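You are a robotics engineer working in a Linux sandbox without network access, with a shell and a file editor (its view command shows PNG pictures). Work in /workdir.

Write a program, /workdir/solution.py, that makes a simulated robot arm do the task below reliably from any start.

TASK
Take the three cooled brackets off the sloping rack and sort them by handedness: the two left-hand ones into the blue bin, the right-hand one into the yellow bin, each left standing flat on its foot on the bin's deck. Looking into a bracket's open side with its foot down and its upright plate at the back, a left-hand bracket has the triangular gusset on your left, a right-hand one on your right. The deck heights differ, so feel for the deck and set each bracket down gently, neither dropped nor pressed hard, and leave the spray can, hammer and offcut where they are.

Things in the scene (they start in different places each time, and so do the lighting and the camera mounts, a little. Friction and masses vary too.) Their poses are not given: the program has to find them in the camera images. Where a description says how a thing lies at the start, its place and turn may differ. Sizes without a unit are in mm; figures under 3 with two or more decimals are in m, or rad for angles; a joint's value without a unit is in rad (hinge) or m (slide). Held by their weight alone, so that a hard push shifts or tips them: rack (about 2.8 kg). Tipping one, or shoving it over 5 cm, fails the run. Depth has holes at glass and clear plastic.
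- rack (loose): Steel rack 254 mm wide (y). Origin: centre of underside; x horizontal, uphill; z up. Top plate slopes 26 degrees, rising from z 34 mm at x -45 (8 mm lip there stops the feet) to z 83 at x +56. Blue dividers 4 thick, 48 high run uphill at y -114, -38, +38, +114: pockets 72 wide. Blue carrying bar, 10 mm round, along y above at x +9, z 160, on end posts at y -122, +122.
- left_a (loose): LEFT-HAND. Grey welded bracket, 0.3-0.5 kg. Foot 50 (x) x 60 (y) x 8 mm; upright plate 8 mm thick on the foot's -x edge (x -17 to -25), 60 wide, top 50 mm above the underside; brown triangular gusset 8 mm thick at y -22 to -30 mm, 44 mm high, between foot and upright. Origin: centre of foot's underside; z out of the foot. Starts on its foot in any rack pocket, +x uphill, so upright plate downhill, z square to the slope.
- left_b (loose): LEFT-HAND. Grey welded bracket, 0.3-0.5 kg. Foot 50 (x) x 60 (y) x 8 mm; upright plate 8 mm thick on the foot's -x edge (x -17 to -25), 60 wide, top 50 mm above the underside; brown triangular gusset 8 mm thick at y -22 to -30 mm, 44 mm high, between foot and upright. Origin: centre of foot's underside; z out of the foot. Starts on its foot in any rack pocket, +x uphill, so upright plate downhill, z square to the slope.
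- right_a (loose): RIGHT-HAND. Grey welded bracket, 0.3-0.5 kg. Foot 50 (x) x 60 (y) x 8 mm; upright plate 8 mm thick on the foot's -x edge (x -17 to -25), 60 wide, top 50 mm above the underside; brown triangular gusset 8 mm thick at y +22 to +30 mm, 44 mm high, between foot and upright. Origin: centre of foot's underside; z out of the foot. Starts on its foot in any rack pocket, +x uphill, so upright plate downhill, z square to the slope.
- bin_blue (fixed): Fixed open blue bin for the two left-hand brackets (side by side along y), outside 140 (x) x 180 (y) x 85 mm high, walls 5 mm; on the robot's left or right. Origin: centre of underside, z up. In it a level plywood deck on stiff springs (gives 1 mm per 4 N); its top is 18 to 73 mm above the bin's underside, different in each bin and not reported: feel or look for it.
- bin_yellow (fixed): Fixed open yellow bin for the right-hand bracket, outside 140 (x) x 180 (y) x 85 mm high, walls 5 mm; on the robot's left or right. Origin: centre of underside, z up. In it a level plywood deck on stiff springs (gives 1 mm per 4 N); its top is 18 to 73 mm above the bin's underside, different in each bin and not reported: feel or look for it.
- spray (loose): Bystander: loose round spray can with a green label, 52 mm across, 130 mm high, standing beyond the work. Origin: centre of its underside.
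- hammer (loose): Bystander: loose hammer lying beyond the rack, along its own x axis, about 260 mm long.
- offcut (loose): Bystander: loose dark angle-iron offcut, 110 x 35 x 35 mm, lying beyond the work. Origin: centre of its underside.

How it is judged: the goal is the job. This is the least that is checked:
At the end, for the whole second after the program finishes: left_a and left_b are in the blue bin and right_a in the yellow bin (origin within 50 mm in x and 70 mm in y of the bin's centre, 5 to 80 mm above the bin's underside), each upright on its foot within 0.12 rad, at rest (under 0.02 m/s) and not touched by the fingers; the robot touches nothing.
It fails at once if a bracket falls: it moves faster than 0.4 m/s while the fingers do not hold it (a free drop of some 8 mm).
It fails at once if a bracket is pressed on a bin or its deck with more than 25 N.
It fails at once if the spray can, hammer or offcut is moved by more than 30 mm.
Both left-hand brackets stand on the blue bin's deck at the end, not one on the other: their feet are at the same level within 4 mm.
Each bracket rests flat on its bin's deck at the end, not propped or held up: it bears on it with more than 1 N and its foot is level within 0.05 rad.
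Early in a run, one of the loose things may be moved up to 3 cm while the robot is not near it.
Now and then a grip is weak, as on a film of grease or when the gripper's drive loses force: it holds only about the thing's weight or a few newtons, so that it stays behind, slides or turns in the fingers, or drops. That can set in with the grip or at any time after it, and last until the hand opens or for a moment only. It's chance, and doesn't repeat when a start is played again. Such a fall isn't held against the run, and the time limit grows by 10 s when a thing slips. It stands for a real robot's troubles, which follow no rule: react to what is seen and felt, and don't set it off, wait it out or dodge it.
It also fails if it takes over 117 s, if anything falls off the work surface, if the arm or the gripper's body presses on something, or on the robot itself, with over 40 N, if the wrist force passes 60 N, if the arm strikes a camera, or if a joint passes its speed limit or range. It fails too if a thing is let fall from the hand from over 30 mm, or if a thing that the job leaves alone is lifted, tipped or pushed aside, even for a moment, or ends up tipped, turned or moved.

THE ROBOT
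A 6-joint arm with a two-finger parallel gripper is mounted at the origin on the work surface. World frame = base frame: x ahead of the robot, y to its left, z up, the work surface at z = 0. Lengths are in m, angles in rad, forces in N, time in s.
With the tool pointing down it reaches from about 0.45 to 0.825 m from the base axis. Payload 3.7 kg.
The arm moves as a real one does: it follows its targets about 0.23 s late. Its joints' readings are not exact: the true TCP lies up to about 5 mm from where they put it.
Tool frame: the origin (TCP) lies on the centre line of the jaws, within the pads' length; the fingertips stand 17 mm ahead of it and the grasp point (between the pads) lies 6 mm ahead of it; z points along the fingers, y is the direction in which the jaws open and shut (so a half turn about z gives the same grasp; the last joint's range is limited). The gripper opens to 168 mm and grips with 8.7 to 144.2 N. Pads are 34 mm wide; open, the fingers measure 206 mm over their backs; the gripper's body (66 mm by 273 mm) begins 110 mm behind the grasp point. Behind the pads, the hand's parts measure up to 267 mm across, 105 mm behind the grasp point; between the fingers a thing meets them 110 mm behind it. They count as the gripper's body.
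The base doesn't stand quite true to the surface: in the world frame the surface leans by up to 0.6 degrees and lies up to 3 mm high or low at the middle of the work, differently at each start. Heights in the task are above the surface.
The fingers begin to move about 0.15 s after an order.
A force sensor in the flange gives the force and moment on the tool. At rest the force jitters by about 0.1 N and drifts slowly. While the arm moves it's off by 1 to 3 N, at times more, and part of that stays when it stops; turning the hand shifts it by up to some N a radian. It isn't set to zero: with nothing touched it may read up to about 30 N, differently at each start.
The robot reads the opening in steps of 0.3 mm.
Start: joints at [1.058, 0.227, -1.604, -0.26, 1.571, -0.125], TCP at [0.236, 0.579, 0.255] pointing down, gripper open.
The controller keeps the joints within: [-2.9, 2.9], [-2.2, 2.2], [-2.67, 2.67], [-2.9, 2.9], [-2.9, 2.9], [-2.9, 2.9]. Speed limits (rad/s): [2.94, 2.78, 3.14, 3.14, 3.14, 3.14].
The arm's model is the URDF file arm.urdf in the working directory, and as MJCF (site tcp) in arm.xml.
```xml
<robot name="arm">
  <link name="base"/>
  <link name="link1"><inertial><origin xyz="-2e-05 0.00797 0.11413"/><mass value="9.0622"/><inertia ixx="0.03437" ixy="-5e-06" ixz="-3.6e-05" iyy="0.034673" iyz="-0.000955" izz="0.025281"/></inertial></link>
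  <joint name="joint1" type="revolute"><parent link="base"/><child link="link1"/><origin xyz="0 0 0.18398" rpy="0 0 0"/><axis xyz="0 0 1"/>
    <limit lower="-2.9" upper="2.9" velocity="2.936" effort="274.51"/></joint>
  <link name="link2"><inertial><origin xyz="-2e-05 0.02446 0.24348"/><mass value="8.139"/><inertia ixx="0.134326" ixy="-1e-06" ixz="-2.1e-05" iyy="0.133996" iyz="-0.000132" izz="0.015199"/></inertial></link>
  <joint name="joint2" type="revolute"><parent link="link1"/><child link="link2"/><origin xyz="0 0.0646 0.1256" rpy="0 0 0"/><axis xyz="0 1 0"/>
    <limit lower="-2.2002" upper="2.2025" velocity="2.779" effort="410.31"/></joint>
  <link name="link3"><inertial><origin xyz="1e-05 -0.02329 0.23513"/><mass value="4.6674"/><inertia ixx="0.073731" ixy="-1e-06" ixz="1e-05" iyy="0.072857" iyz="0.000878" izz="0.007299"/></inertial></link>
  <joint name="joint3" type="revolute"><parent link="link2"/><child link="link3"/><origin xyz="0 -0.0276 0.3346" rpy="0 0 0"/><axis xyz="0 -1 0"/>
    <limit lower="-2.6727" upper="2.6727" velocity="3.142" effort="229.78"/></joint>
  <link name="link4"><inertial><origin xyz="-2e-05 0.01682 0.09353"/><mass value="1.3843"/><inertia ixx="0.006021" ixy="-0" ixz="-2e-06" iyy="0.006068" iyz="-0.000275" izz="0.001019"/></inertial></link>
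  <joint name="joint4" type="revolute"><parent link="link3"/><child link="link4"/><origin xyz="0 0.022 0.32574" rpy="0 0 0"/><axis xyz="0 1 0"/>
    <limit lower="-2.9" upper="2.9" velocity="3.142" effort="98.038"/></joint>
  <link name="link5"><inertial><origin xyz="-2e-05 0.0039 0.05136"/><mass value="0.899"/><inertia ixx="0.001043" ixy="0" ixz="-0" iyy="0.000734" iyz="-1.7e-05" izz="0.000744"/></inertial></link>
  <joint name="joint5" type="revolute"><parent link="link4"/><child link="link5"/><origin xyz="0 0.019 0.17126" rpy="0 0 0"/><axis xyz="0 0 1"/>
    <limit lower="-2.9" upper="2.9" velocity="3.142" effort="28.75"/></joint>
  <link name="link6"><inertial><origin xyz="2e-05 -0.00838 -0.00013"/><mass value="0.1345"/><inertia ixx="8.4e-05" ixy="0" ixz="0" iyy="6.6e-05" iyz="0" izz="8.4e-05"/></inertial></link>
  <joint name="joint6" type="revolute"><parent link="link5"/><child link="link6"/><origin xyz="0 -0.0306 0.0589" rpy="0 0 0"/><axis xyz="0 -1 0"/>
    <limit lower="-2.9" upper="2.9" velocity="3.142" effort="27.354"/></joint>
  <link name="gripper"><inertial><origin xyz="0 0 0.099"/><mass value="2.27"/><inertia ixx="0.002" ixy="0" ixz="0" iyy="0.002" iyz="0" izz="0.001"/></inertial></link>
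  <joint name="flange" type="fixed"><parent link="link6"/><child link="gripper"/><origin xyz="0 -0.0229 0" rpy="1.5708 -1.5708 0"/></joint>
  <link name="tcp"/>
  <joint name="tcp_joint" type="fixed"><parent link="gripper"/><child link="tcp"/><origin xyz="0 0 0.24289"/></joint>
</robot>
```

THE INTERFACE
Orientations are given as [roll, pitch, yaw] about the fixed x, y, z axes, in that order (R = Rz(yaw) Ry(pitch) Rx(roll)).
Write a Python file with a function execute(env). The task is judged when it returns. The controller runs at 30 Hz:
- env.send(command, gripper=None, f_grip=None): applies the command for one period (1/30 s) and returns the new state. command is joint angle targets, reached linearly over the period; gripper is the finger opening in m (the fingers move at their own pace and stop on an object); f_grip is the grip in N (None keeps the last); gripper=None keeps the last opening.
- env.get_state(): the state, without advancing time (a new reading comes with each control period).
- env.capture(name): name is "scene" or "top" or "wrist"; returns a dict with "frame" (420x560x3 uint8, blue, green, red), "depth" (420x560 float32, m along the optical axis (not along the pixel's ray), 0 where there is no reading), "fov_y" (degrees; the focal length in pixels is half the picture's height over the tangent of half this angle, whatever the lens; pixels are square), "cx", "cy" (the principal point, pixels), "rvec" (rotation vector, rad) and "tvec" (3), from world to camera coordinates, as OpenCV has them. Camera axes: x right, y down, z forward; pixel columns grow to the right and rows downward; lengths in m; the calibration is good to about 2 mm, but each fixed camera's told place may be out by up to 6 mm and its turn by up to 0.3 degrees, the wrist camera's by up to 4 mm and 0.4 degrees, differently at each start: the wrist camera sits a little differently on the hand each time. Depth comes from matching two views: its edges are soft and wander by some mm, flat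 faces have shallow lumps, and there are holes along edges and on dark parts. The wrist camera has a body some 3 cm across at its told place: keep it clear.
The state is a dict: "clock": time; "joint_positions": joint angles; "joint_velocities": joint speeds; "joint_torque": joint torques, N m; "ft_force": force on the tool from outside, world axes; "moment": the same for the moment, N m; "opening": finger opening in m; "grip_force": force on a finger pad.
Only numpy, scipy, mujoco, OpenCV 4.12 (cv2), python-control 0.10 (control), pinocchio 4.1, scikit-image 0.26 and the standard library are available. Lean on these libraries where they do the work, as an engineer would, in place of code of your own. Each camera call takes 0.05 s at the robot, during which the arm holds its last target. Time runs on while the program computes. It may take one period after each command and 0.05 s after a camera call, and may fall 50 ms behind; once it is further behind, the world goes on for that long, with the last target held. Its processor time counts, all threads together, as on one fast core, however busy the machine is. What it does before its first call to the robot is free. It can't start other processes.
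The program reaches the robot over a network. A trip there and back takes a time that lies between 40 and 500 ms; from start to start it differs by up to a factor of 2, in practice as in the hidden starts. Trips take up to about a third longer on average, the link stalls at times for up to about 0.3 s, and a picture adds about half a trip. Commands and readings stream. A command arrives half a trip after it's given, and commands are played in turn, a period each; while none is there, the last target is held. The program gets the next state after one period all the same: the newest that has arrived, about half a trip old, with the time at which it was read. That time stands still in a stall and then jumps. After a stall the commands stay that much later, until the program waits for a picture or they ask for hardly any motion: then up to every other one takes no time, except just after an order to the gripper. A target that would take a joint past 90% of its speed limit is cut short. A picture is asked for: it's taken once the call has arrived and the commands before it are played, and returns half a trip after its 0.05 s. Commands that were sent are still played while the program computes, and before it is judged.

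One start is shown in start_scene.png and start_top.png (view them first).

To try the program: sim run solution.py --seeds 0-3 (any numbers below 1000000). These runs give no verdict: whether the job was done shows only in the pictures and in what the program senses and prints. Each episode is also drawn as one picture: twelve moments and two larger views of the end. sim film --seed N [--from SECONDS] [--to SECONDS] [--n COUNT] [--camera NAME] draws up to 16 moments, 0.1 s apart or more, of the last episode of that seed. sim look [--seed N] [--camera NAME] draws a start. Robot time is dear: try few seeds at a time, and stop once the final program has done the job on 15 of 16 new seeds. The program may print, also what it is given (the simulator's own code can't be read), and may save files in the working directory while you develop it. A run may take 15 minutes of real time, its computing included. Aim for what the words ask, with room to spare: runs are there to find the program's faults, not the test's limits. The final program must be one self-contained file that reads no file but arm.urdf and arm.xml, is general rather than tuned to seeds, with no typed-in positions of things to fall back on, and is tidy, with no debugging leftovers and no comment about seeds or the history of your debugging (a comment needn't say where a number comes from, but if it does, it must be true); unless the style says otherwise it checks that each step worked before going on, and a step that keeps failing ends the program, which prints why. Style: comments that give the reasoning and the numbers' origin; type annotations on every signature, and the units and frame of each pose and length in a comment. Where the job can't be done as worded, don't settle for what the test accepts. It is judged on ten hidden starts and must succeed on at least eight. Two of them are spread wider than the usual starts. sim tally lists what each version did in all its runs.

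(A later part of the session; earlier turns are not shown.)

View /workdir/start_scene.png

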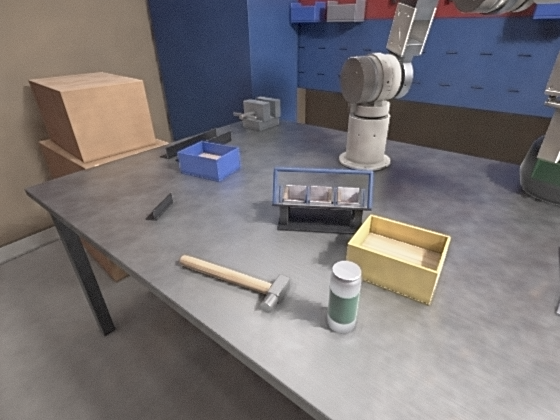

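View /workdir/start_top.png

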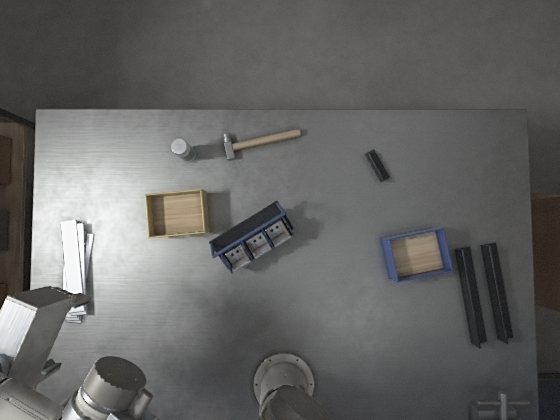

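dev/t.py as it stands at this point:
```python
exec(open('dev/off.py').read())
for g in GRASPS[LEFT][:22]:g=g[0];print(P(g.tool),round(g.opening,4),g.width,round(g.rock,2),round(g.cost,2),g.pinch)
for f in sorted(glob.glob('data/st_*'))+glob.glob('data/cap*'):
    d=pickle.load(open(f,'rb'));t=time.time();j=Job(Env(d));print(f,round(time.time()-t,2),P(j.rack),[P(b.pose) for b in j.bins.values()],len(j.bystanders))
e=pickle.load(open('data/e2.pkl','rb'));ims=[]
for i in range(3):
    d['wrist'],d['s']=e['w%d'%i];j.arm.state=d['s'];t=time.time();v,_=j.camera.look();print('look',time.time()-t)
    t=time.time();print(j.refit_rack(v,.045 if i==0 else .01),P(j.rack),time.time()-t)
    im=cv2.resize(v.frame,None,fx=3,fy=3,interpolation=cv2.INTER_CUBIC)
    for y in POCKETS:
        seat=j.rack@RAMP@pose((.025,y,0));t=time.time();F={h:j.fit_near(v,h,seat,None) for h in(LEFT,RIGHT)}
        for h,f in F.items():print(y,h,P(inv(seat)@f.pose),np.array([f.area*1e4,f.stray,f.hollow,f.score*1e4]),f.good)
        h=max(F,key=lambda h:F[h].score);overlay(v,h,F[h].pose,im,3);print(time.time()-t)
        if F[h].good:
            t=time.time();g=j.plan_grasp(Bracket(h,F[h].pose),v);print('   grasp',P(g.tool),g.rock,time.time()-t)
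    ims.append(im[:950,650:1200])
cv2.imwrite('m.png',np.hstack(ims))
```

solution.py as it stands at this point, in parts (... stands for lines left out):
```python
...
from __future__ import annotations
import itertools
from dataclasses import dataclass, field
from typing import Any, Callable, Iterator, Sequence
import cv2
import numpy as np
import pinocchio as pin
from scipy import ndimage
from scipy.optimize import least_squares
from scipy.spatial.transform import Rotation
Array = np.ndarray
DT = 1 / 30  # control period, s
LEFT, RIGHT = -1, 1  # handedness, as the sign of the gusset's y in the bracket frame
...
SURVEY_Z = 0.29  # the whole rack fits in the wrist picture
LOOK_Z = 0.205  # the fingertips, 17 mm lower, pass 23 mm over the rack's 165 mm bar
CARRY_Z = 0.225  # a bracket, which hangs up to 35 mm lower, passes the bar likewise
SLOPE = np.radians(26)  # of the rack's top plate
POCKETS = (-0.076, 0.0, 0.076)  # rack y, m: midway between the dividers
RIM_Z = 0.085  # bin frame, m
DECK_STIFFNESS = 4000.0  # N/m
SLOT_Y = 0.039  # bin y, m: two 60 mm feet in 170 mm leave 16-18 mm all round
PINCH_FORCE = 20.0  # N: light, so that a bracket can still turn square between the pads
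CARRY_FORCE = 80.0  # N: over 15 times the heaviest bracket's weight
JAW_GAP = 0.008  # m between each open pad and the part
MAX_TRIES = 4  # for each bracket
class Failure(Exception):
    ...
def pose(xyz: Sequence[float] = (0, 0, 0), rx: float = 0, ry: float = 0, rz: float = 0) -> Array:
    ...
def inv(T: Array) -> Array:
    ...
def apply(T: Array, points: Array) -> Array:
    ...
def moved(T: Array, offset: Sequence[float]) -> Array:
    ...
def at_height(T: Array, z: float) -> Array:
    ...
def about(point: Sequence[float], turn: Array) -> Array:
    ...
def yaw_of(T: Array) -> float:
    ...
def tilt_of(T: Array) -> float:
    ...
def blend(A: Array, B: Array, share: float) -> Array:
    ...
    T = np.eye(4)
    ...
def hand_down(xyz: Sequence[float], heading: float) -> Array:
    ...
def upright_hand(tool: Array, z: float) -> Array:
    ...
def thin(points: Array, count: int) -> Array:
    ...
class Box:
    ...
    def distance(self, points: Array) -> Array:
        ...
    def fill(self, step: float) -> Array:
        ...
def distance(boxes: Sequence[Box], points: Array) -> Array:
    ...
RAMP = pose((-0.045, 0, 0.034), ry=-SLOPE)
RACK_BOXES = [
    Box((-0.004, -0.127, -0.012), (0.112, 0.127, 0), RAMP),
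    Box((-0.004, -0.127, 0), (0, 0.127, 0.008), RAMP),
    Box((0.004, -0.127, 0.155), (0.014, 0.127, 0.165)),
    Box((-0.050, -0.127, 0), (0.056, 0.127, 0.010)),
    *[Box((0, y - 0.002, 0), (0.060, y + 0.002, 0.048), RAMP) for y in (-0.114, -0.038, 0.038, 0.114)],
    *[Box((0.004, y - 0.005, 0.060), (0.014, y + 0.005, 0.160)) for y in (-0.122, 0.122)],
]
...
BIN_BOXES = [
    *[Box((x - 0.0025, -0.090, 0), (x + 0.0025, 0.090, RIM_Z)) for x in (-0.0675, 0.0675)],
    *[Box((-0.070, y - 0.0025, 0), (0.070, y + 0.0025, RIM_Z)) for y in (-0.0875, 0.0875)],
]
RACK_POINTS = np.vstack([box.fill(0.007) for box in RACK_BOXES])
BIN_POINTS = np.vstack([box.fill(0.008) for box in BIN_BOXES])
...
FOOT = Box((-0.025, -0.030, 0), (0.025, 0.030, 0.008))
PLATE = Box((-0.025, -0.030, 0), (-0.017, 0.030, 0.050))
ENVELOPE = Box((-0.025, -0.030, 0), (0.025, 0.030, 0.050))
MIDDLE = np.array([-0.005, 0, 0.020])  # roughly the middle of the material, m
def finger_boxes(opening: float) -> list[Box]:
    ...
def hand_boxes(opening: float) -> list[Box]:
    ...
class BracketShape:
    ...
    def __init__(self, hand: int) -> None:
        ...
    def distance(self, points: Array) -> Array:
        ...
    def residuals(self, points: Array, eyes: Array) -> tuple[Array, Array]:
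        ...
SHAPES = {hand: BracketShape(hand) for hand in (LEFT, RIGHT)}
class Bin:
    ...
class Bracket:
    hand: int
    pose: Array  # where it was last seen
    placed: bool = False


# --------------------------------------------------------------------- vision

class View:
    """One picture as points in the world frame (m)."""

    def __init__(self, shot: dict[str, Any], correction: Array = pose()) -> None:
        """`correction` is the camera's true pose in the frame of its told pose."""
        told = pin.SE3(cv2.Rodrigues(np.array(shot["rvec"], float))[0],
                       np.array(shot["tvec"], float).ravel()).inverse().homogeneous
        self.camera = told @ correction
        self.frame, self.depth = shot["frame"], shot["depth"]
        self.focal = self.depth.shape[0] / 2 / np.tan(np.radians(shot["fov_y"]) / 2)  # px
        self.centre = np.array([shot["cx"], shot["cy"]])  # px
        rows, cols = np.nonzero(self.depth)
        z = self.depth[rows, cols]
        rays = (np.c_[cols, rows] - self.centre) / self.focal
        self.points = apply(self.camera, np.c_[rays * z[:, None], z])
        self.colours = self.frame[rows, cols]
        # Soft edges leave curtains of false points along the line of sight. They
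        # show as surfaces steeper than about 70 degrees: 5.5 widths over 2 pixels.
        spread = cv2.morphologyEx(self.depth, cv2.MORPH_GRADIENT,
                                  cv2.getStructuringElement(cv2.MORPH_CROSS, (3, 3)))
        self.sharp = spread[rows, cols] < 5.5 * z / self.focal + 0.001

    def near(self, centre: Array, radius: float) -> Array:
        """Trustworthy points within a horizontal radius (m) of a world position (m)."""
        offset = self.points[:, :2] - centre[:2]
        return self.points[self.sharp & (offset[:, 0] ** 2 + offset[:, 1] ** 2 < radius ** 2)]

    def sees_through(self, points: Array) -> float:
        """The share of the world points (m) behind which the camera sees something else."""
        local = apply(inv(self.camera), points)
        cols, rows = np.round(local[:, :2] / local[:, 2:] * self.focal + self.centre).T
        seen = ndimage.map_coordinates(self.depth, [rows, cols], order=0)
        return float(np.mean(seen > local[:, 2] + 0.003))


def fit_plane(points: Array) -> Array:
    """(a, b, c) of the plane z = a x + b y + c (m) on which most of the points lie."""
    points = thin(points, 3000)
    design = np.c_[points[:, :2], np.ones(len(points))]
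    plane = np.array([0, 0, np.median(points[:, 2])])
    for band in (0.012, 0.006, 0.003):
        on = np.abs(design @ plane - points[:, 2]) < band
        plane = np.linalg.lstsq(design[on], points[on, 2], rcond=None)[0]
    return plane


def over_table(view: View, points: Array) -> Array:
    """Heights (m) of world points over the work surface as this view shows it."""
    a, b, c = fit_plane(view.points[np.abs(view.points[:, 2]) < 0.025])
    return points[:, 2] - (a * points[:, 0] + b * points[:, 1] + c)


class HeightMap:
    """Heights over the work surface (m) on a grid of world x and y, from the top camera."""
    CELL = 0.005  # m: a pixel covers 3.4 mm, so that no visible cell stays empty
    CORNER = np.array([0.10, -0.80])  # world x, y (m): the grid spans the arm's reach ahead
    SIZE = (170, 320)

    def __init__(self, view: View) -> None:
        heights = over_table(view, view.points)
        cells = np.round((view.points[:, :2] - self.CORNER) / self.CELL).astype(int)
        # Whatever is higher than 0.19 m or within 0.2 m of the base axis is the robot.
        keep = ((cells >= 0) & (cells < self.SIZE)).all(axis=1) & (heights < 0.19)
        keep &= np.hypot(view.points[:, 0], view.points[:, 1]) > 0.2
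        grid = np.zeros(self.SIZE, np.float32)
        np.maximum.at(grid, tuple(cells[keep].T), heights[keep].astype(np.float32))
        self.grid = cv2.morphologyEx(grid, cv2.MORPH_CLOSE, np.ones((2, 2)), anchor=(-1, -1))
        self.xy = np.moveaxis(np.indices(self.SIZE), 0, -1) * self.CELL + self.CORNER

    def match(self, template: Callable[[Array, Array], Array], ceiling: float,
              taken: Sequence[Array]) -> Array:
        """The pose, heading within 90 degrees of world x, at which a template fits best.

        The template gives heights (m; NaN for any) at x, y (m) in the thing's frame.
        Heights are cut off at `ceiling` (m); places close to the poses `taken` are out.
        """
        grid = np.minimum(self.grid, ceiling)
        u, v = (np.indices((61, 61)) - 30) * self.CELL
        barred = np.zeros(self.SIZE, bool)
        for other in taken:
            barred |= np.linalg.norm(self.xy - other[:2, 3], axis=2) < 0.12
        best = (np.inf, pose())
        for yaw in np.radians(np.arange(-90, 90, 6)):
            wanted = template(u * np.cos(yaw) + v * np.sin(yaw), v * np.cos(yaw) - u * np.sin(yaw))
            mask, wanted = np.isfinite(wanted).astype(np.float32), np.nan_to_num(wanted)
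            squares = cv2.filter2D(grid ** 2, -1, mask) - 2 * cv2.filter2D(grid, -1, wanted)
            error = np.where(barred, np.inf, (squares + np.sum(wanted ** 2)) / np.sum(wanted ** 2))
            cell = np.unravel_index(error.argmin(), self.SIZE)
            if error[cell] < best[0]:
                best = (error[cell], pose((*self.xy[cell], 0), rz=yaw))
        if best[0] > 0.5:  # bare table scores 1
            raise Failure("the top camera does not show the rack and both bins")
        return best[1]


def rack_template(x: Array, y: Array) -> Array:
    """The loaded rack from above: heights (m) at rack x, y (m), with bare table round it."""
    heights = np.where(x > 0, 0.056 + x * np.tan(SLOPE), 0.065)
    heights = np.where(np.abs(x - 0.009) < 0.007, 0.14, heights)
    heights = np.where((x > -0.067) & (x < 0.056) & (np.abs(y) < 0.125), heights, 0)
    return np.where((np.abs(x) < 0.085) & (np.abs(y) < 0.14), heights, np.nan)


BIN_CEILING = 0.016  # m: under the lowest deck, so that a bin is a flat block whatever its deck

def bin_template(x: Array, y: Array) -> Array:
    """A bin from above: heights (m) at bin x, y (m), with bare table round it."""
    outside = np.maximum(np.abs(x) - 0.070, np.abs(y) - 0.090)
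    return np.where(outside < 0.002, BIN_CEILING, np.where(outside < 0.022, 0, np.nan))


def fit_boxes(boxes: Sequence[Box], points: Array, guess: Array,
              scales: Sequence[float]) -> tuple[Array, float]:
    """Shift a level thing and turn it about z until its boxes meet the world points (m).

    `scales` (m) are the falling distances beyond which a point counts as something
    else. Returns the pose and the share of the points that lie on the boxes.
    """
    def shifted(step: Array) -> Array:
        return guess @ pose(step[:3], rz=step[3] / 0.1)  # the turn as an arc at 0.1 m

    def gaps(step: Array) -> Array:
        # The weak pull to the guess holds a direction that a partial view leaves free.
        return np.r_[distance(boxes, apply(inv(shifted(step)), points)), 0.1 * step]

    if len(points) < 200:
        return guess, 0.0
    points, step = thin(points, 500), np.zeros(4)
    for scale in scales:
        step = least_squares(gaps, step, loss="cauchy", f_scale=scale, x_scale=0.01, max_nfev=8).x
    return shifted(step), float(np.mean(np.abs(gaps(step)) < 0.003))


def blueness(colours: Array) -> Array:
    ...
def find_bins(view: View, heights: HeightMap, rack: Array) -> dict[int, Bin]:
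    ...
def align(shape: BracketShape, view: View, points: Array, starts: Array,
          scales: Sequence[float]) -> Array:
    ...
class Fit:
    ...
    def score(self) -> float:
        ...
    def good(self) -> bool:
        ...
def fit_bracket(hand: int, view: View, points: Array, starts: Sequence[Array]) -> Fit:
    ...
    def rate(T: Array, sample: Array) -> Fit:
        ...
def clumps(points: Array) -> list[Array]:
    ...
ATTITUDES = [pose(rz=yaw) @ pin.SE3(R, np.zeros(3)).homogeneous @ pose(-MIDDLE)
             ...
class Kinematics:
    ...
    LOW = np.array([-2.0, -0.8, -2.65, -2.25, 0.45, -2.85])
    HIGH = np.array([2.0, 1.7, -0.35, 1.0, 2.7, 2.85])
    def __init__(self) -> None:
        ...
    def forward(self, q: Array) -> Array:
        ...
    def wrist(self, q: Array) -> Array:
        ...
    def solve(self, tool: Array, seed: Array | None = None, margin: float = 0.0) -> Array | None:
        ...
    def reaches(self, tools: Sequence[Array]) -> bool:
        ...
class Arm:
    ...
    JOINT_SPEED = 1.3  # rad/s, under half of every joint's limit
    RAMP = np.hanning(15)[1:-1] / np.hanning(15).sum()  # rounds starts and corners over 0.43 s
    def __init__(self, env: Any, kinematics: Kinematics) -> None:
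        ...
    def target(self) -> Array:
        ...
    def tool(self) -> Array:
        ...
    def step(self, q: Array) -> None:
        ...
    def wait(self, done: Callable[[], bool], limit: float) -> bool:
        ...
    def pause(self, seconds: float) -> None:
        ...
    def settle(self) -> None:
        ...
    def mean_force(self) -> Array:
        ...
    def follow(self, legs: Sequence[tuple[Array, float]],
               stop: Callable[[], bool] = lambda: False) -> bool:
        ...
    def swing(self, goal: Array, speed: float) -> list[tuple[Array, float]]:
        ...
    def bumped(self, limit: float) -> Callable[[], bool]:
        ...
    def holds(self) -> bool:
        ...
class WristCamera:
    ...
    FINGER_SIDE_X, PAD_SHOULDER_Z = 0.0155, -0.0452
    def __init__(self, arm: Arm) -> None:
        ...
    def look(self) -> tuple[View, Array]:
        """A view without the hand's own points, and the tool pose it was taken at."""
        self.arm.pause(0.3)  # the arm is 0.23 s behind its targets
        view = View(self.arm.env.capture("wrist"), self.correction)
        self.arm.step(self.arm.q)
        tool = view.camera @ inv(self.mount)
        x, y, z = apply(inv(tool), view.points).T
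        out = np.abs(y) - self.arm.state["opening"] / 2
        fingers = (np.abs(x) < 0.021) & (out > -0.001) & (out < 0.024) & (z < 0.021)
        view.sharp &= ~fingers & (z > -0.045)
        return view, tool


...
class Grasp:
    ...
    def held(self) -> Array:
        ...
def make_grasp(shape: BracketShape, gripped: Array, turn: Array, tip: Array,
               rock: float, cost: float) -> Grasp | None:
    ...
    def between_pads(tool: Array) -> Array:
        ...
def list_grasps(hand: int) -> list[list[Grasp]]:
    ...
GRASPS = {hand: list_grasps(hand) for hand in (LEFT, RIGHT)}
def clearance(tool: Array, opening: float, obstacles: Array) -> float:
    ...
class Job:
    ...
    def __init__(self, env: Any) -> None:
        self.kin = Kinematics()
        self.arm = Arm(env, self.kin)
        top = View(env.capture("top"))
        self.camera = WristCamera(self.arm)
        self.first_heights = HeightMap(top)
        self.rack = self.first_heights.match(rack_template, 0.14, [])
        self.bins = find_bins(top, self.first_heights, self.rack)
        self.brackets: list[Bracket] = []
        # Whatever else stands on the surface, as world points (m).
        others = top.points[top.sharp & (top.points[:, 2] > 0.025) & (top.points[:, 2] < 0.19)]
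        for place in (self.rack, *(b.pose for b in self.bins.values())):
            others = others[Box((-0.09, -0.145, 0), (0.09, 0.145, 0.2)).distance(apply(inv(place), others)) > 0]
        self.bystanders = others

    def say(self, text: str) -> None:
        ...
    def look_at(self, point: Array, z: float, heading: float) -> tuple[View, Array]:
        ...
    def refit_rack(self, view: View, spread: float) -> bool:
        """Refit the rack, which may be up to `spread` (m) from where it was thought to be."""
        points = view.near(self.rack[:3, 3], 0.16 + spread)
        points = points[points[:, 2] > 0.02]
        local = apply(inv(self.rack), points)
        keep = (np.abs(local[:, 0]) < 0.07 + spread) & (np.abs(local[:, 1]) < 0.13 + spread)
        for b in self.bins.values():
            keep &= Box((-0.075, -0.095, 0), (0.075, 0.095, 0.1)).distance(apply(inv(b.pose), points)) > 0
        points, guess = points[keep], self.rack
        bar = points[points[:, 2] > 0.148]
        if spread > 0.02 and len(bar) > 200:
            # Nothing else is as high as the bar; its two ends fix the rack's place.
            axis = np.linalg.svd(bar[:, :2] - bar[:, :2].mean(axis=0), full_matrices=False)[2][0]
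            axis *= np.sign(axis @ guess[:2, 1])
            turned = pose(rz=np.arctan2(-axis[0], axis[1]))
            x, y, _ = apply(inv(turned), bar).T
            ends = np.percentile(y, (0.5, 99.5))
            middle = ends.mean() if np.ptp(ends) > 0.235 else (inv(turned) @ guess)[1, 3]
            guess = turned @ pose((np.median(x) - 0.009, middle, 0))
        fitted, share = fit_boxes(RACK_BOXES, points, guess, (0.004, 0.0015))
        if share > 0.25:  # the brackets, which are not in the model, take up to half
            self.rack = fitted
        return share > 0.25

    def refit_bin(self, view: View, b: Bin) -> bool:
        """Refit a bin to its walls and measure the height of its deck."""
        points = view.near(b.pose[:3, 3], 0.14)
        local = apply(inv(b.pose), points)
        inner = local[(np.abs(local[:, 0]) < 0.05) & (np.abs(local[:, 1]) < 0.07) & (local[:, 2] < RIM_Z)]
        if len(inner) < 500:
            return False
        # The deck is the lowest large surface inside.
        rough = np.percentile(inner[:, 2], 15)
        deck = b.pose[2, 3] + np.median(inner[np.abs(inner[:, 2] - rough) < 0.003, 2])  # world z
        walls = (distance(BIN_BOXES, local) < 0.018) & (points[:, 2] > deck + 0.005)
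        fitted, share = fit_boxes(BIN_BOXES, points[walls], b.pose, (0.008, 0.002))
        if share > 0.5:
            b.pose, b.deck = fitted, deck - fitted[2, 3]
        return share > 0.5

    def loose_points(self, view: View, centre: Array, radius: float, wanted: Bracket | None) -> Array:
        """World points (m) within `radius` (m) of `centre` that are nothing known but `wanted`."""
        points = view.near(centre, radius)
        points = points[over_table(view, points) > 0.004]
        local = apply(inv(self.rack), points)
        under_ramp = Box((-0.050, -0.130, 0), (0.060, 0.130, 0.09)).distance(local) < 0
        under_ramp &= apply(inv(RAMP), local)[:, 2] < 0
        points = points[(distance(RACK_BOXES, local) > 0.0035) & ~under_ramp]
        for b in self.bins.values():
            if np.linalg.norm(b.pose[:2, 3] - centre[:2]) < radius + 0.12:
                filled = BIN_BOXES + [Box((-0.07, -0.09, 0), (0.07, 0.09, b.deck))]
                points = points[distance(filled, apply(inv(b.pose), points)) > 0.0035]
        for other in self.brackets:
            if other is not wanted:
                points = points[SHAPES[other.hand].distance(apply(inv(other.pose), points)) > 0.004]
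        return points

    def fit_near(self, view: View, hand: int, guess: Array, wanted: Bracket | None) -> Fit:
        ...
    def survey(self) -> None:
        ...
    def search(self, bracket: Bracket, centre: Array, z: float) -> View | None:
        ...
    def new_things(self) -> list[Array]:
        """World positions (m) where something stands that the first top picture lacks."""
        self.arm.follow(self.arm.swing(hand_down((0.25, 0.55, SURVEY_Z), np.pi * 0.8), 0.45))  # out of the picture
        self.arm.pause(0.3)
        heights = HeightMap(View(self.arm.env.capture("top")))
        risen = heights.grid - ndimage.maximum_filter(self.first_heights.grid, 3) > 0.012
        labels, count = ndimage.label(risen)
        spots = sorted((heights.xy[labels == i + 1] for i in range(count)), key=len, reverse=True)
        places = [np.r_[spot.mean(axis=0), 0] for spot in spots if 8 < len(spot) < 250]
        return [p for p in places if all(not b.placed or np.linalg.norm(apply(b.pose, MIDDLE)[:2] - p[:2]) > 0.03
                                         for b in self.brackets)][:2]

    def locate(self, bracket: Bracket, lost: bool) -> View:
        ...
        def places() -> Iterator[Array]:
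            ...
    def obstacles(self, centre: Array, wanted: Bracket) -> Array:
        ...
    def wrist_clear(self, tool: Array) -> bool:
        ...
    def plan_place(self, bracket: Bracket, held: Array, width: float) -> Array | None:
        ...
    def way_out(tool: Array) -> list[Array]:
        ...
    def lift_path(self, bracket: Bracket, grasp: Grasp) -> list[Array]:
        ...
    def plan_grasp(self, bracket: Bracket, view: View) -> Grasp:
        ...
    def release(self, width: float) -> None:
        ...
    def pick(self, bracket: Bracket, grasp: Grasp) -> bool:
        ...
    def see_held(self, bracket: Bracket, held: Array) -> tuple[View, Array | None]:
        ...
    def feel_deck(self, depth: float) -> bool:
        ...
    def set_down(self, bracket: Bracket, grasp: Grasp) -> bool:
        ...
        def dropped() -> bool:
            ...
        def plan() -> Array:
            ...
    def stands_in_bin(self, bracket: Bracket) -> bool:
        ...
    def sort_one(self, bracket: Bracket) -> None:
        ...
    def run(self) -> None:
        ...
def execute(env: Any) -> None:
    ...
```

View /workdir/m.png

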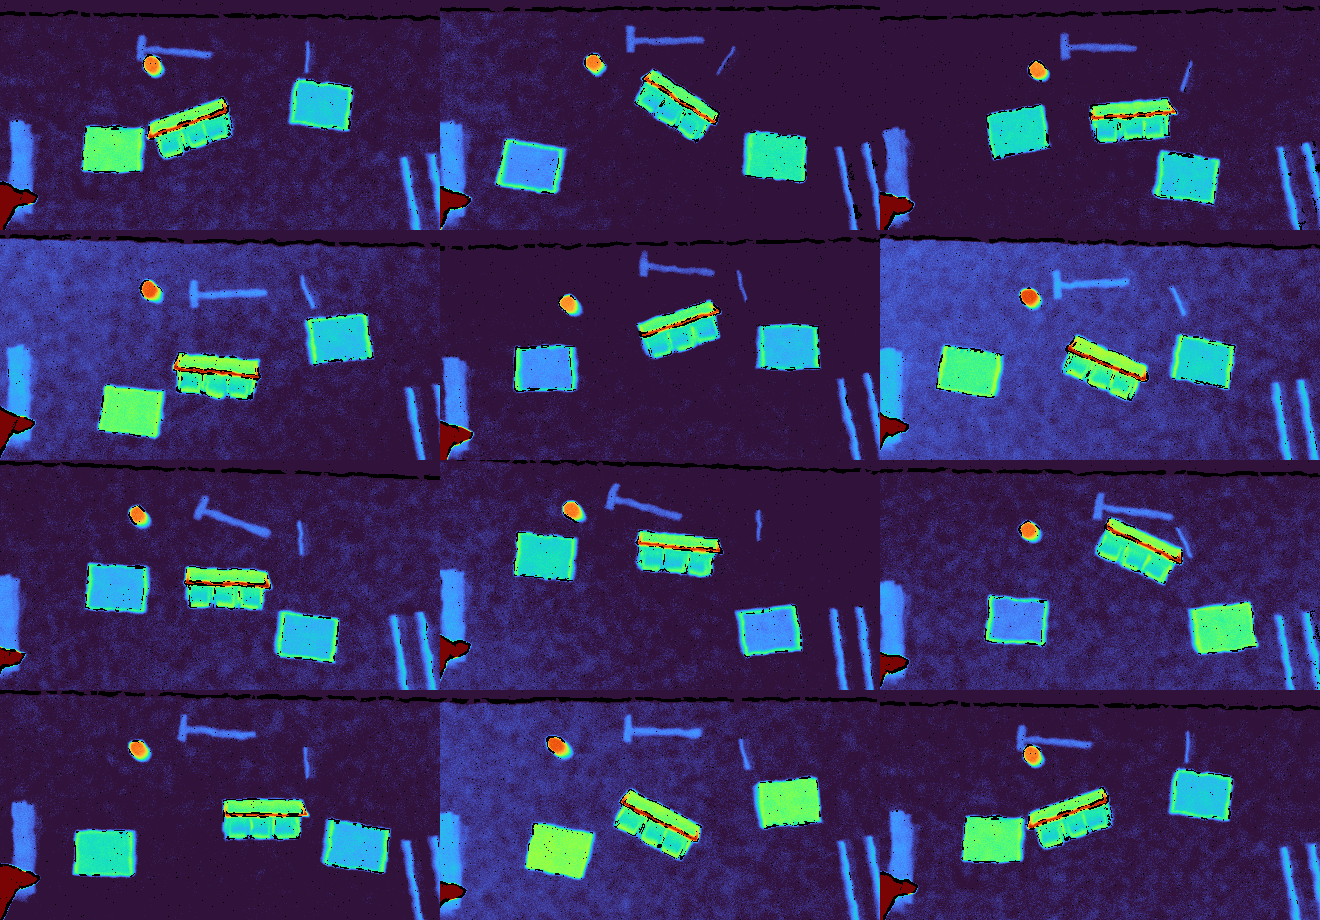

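```bash
cd /workdir; cat > dev/ed.py <<'E'
def sub(a,b,n=1):
    s=open('solution.py').read();assert s.count(a)==n,(s.count(a),a);open('solution.py','w').write(s.replace(a,b))
def between(a,b,new):
    s=open('solution.py').read();assert s.count(a)==1,a;i=s.index(a);j=s.index(b,i+len(a));open('solution.py','w').write(s[:i]+new+s[j:])
E
cat > dev/p.py <<'E'
exec(open('dev/ed.py').read())
between('class View:','def fit_plane','''class View:
    """One picture as points in the world frame (m)."""

    def __init__(self, shot: dict[str, Any], correction: Array = pose()) -> None:
        """`correction` is the camera's true pose in the frame of its told pose."""
        told = pin.SE3(cv2.Rodrigues(np.array(shot["rvec"], float))[0],
                       np.array(shot["tvec"], float).ravel()).inverse().homogeneous
        self.camera = told @ correction
        self.frame, self.depth = shot["frame"], shot["depth"]
        self.focal = self.depth.shape[0] / 2 / np.tan(np.radians(shot["fov_y"]) / 2)  # px
        self.centre = np.array([shot["cx"], shot["cy"]])  # px
        # Soft edges leave curtains of false points along the line of sight. They
        # show as surfaces steeper than about 70 degrees: 5.5 widths over 2 pixels.
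        spread = cv2.morphologyEx(self.depth, cv2.MORPH_GRADIENT,
                                  cv2.getStructuringElement(cv2.MORPH_CROSS, (3, 3)))
        rows, cols = np.nonzero((self.depth > 0) & (spread < 5.5 * self.depth / self.focal + 0.001))
        z = self.depth[rows, cols]
        self.points = apply(self.camera, np.stack([(cols - self.centre[0]) * z / self.focal,
                                                   (rows - self.centre[1]) * z / self.focal, z], 1))
        sample = thin(self.points, 6000)
        self.table = fit_plane(sample[np.abs(sample[:, 2]) < 0.025])

    def over_table(self, points: Array) -> Array:
        """Heights (m) of world points over the work surface as this view shows it."""
        return points[..., 2] - points[..., :2] @ self.table[:2] - self.table[2]

    def near(self, centre: Array, radius: float) -> Array:
        """The points within a horizontal radius (m) of a world position (m)."""
        x, y, _ = self.points.T
        return self.points[(x - centre[0]) ** 2 + (y - centre[1]) ** 2 < radius ** 2]

    def pixels(self, points: Array) -> tuple[Array, Array, Array]:
        """Rows, columns (px) and depths (m) at which world points (m) appear."""
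        local = apply(inv(self.camera), points)
        cols, rows = np.round(local[:, :2] / local[:, 2:] * self.focal + self.centre).astype(int).T
        return rows, cols, local[:, 2]

    def blueness(self, points: Array) -> Array:
        """(blue - red) / (blue + red) at some of this view's points: brightness hardly changes it."""
        rows, cols, _ = self.pixels(points)
        blue, _, red = self.frame[rows, cols].astype(float).T
        return (blue - red) / (blue + red + 10)

    def sees_through(self, points: Array) -> float:
        """The share of the world points (m) behind which the camera sees something else."""
        rows, cols, depths = self.pixels(points)
        return float(np.mean(ndimage.map_coordinates(self.depth, [rows, cols], order=0) > depths + 0.003))


''')
between('def fit_plane','class HeightMap','''def fit_plane(points: Array) -> Array:
    """(a, b, c) of the near-level plane z = a x + b y + c (m) on which most of the points lie."""
    if len(points) < 100:
        return np.zeros(3)
    design = np.c_[points[:, :2], np.ones(len(points))]
    plane = np.array([0, 0, np.percentile(points[:, 2], 35)])
    for band in (0.012, 0.006, 0.003):
        on = np.abs(design @ plane - points[:, 2]) < band
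        plane = np.linalg.lstsq(design[on], points[on, 2], rcond=None)[0]
    return plane


''')
sub('''    def __init__(self, shot: dict[str, Any], correction: Array = pose()) -> None:
        """`correction` is the camera's true pose in the frame of its told pose."""''','''    def __init__(self, shot: dict[str, Any], correction: Array = pose(), edges: bool = False) -> None:
        """`correction` is the camera's true pose in the frame of its told pose.

        With `edges`, the doubtful points along edges are kept: from the top camera,
        thin things such as the rack's bar consist of nothing else.
        """''')
sub("rows, cols = np.nonzero((self.depth > 0) & (spread < 5.5 * self.depth / self.focal + 0.001))","sharp = spread < 5.5 * self.depth / self.focal + 0.001\n        rows, cols = np.nonzero((self.depth > 0) & (sharp | edges))")
sub("heights = over_table(view, view.points)","heights = view.over_table(view.points)")
sub("cv2.morphologyEx(grid, cv2.MORPH_CLOSE, np.ones((2, 2)), anchor=(-1, -1))","ndimage.grey_closing(grid, 3)  # fills the holes in the depth")
between("    def match(self","def rack_template",'''    def match(self, template: Callable[[Array, Array], Array], ceiling: float,
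              count: int, taken: Sequence[Array] = ()) -> list[Array]:
        """The `count` poses, headed within 70 degrees of world x, at which a template fits best.

        The template gives heights (m; NaN for any) at x, y (m) in the thing's frame.
        Heights are cut off at `ceiling` (m); places close to the poses `taken` are out.
        """
        grid = np.minimum(self.grid, ceiling)
        u, v = (np.indices((61, 61)) - 30) * self.CELL
        yaws, errors = np.radians(np.arange(-70, 71, 7)), []
        for yaw in yaws:
            wanted = template(u * np.cos(yaw) + v * np.sin(yaw), v * np.cos(yaw) - u * np.sin(yaw))
            mask, wanted = np.isfinite(wanted).astype(np.float32), np.nan_to_num(wanted).astype(np.float32)
            squares = cv2.filter2D(grid ** 2, -1, mask) - 2 * cv2.filter2D(grid, -1, wanted)
            errors.append(1 + squares / np.sum(wanted ** 2))  # 0 for a perfect fit, 1 for bare table
        error, turn = np.min(errors, axis=0), np.argmin(errors, axis=0)
        found: list[Array] = []
        for _ in range(count):
            for other in (*taken, *found):
                error[np.linalg.norm(self.xy - other[:2, 3], axis=2) < 0.12] = np.inf
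            cell = np.unravel_index(error.argmin(), self.SIZE)
            if error[cell] > 0.5:
                raise Failure("the top camera does not show the rack and both bins")
            found.append(pose((*self.xy[cell], 0), rz=yaws[turn[cell]]))
        return found


''')
between("def fit_boxes","def align",'''def fit_boxes(boxes: Sequence[Box], view: View, points: Array, guess: Array,
              scales: Sequence[float]) -> tuple[Array, float]:
    """Shift and turn a thing on the table until its boxes meet some of the view's points (m).

    `scales` (m) are the falling distances beyond which a point counts as something
    else. Returns the pose and the share of the points that lie on the boxes.
    """
    guess = moved(guess, (0, 0, -view.over_table(guess[:3, 3])))

    def shifted(step: Array) -> Array:
        return guess @ pose((step[0], step[1], 0), rz=step[2] / 0.1)  # the turn as an arc at 0.1 m

    def gaps(step: Array) -> Array:
        # The weak pull to the guess holds a direction that a partial view leaves free.
        return np.r_[distance(boxes, apply(inv(shifted(step)), points)), 0.1 * step]

    if len(points) < 200:
        return guess, 0.0
    points, step = thin(points, 400), np.zeros(3)
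    for scale in scales:
        step = least_squares(gaps, step, loss="cauchy", f_scale=scale, x_scale=0.01, max_nfev=6).x
    return shifted(step), float(np.mean(np.abs(gaps(step)) < 0.003))


def find_bins(view: View, heights: HeightMap, rack: Array) -> dict[int, Bin]:
    """Both bins from the top camera, by the handedness they are for. `rack` is its pose."""
    found = []
    for place in heights.match(bin_template, BIN_CEILING, 2, [rack]):
        points = view.near(place[:3, 3], 0.13)
        walls = (distance(BIN_BOXES, apply(inv(place), points)) < 0.005) & (view.over_table(points) > 0.02)
        found.append((float(np.mean(view.blueness(points[walls]))), place))
    (low, yellow), (high, blue) = sorted(found, key=lambda entry: entry[0])
    if not high - low > 0.08:
        raise Failure("cannot tell the blue bin from the yellow one")
    return {LEFT: Bin("blue", blue, RIM_Z), RIGHT: Bin("yellow", yellow, RIM_Z)}


''')
sub("view.sharp &= ~fingers & (z > -0.045)","view.points = view.points[~fingers & (z > -0.045)]")
sub('top = View(env.capture("top"))','top = View(env.capture("top"), edges=True)')
sub('View(self.arm.env.capture("top"))','View(self.arm.env.capture("top"), edges=True)')
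sub("match(rack_template, 0.14, [])","match(rack_template, 0.14, 1)[0]")
sub("others = top.points[top.sharp & (top.points[:, 2] > 0.025) & (top.points[:, 2] < 0.19)]","others = self.first_heights.points_above(0.02)")
sub("    def match(self",'''    def points_above(self, height: float) -> Array:
        """The cells that are higher than `height` (m), as world points (m)."""
        high = self.grid > height
        return np.c_[self.xy[high], self.grid[high]]

    def match(self''')
sub('''        fitted, share = fit_boxes(RACK_BOXES, points, guess, (0.004, 0.0015))
        if share > 0.25:  # the brackets, which are not in the model, take up to half
            self.rack = fitted
        return share > 0.25''','''        # Brackets are not in the model, so only the blue parts and the ramp's bare top count.
        bare = apply(inv(guess), points)[:, 0] > 0.025
        fitted, share = fit_boxes(RACK_BOXES, view, points[bare | (view.blueness(points) > 0.15)],
                                  guess, (0.005, 0.002))
        if share > 0.6:
            self.rack = fitted
        return share > 0.6''')
sub("fit_boxes(BIN_BOXES, points[walls]","fit_boxes(BIN_BOXES, view, points[walls]")
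sub("over_table(view, points) > 0.004","view.over_table(points) > 0.004")
E
python3 dev/p.py; sed -i '2d' dev/t.py; sed -i "s/^for f in sorted.*/for f in sorted(glob.glob('data\/st_*'))[:3]+glob.glob('data\/cap*'):/" dev/t.py; OMP_NUM_THREADS=1 python3 dev/t.py; wc -l solution.py
```

```text
import 8.91545844078064 [82, 82]
data/st_11411.pkl 0.92 [530. 120.   0.] rpy [ 0. -0. 21.] ['[ 600. -300.    0.] rpy [ 0.  0. -7.]', '[455. 375.   0.] rpy [ 0. -0.  0.]'] 1922
data/st_19247.pkl 0.96 [585. -45.   0.] rpy [  0.   0. -35.] ['[400. 475.   0.] rpy [ 0. -0. 70.]', '[ 410. -360.    0.] rpy [ 0. -0.  0.]'] 2221
data/st_21139.pkl 0.91 [555. -85.   0.] rpy [ 0. -0.  0.] ['[530. 280.   0.] rpy [ 0. -0.  7.]', '[ 360. -235.    0.] rpy [ 0. -0. 70.]'] 2197
data/cap_383.pkl 0.83 [505.  15.   0.] rpy [  0.   0. -28.] ['[ 565. -400.    0.] rpy [ 0. -0.  7.]', '[410. 300.   0.] rpy [ 0. -0. 70.]'] 2204
look 0.0709238052368164
True [498.3  14.5   2.7] rpy [  0.    0.  -26.4] 0.10236573219299316
-0.076 -1 [-1.1  0.6  0.8] rpy [-1.1 -0.1 -0.9] [32.3974  0.08    0.0033 29.3089] True
-0.076 1 [-1.6 -7.8  0.8] rpy [-2.4  0.2  0. ] [26.1493  0.2472  0.0933 10.4994] False
0.0843040943145752
   grasp [-18.3   7.   46.2] rpy [-161.7    9.5   93.1] 0.3141592653589793 0.1045372486114502
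0.0 -1 [-0.7 -6.1  0.8] rpy [ 0.6  0.3 -1.3] [31.4041  0.1327  0.135   8.8523] False
0.0 1 [-0.6 -2.4  0.9] rpy [ 1.2  0.3 -1.8] [34.4369  0.0467  0.01   31.1883] True
0.09532952308654785
   grasp [-18.8  -4.   46.7] rpy [-162.    0.   90.] 0.3141592653589793 0.07246804237365723
0.076 -1 [0.1 1.6 0.8] rpy [-0.6 -0.1 -0.2] [35.5853  0.0733  0.     32.9757] True
0.076 1 [0.1 6.7 0.7] rpy [ 0.4 -0.2 -0.7] [32.3997  0.1318  0.14    8.4386] False
0.08749651908874512
   grasp [-21.   4.  34.] rpy [180.  -0.  90.] 0.0 0.04152345657348633
look 0.06578612327575684
True [498.   13.8   2.5] rpy [  0.    0.  -26.2] 0.08865928649902344
-0.076 -1 [-1.   3.5  0.7] rpy [-1.   0.5  0.4] [35.0499  0.0489  0.015  30.8344] True
-0.076 1 [-1.   7.5  0.6] rpy [-0.4  0.4  0. ] [32.7043  0.1009  0.1533  6.8611] False
0.11719703674316406
   grasp [-18.    4.   46.3] rpy [-158.    0.   90.] 0.3839724354387525 0.05804276466369629
0.0 -1 [-0.4  6.8  0.7] rpy [ 1.2  0.2 -0.4] [29.9336  0.2021  0.085  13.7339] False
0.0 1 [-0.3 -0.2  0.6] rpy [ 0.4 -0.1 -0.8] [37.6434  0.04    0.     36.1377] True
0.10903263092041016
   grasp [-18.8  -4.   46.7] rpy [-162.    0.   90.] 0.3141592653589793 0.08071756362915039
0.076 -1 [-0.  0.  0.] rpy [0. 0. 0.] [ 0.  1.  1. -0.] False
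0.076 1 [-0.  0.  0.] rpy [0. 0. 0.] [ 0.  1.  1. -0.] False
0.024982213973999023
look 0.0635826587677002
True [497.9  14.3   2.8] rpy [  0.    0.  -26.5] 0.09599876403808594
-0.076 -1 [-1.1  0.5  0.6] rpy [-1.4  1.2  1.4] [24.4377  0.0356  0.     23.5688] True
-0.076 1 [  2.7 -14.5   0.6] rpy [ 0.2  1.2 24.4] [14.0267  0.4077  0.085   4.7769] False
0.0902409553527832
   grasp [-18.    4.   46.3] rpy [-158.    0.   90.] 0.3839724354387525 0.05689811706542969
0.0 -1 [-0.5 -5.6  0.5] rpy [-0.2  0.4 -0.1] [26.6543  0.1543  0.125   8.4533] False
0.0 1 [-0.4 -1.2  0.6] rpy [ 1.   0.4 -0.9] [29.8527  0.0589  0.     28.0947] True
0.0990605354309082
   grasp [-18.8  -4.   46.7] rpy [-162.    0.   90.] 0.3141592653589793 0.07195925712585449
0.076 -1 [-0.   2.2  0.8] rpy [-0.9  0.6  0.8] [34.9175  0.0522  0.     33.094 ] True
0.076 1 [-0.1  7.   0.7] rpy [-0.3  0.6  0.4] [32.0507  0.1196  0.1367  8.936 ] False
0.11221027374267578
   grasp [-21.   4.  34.] rpy [180.  -0.  90.] 0.0 0.04244232177734375
1207 solution.py
```

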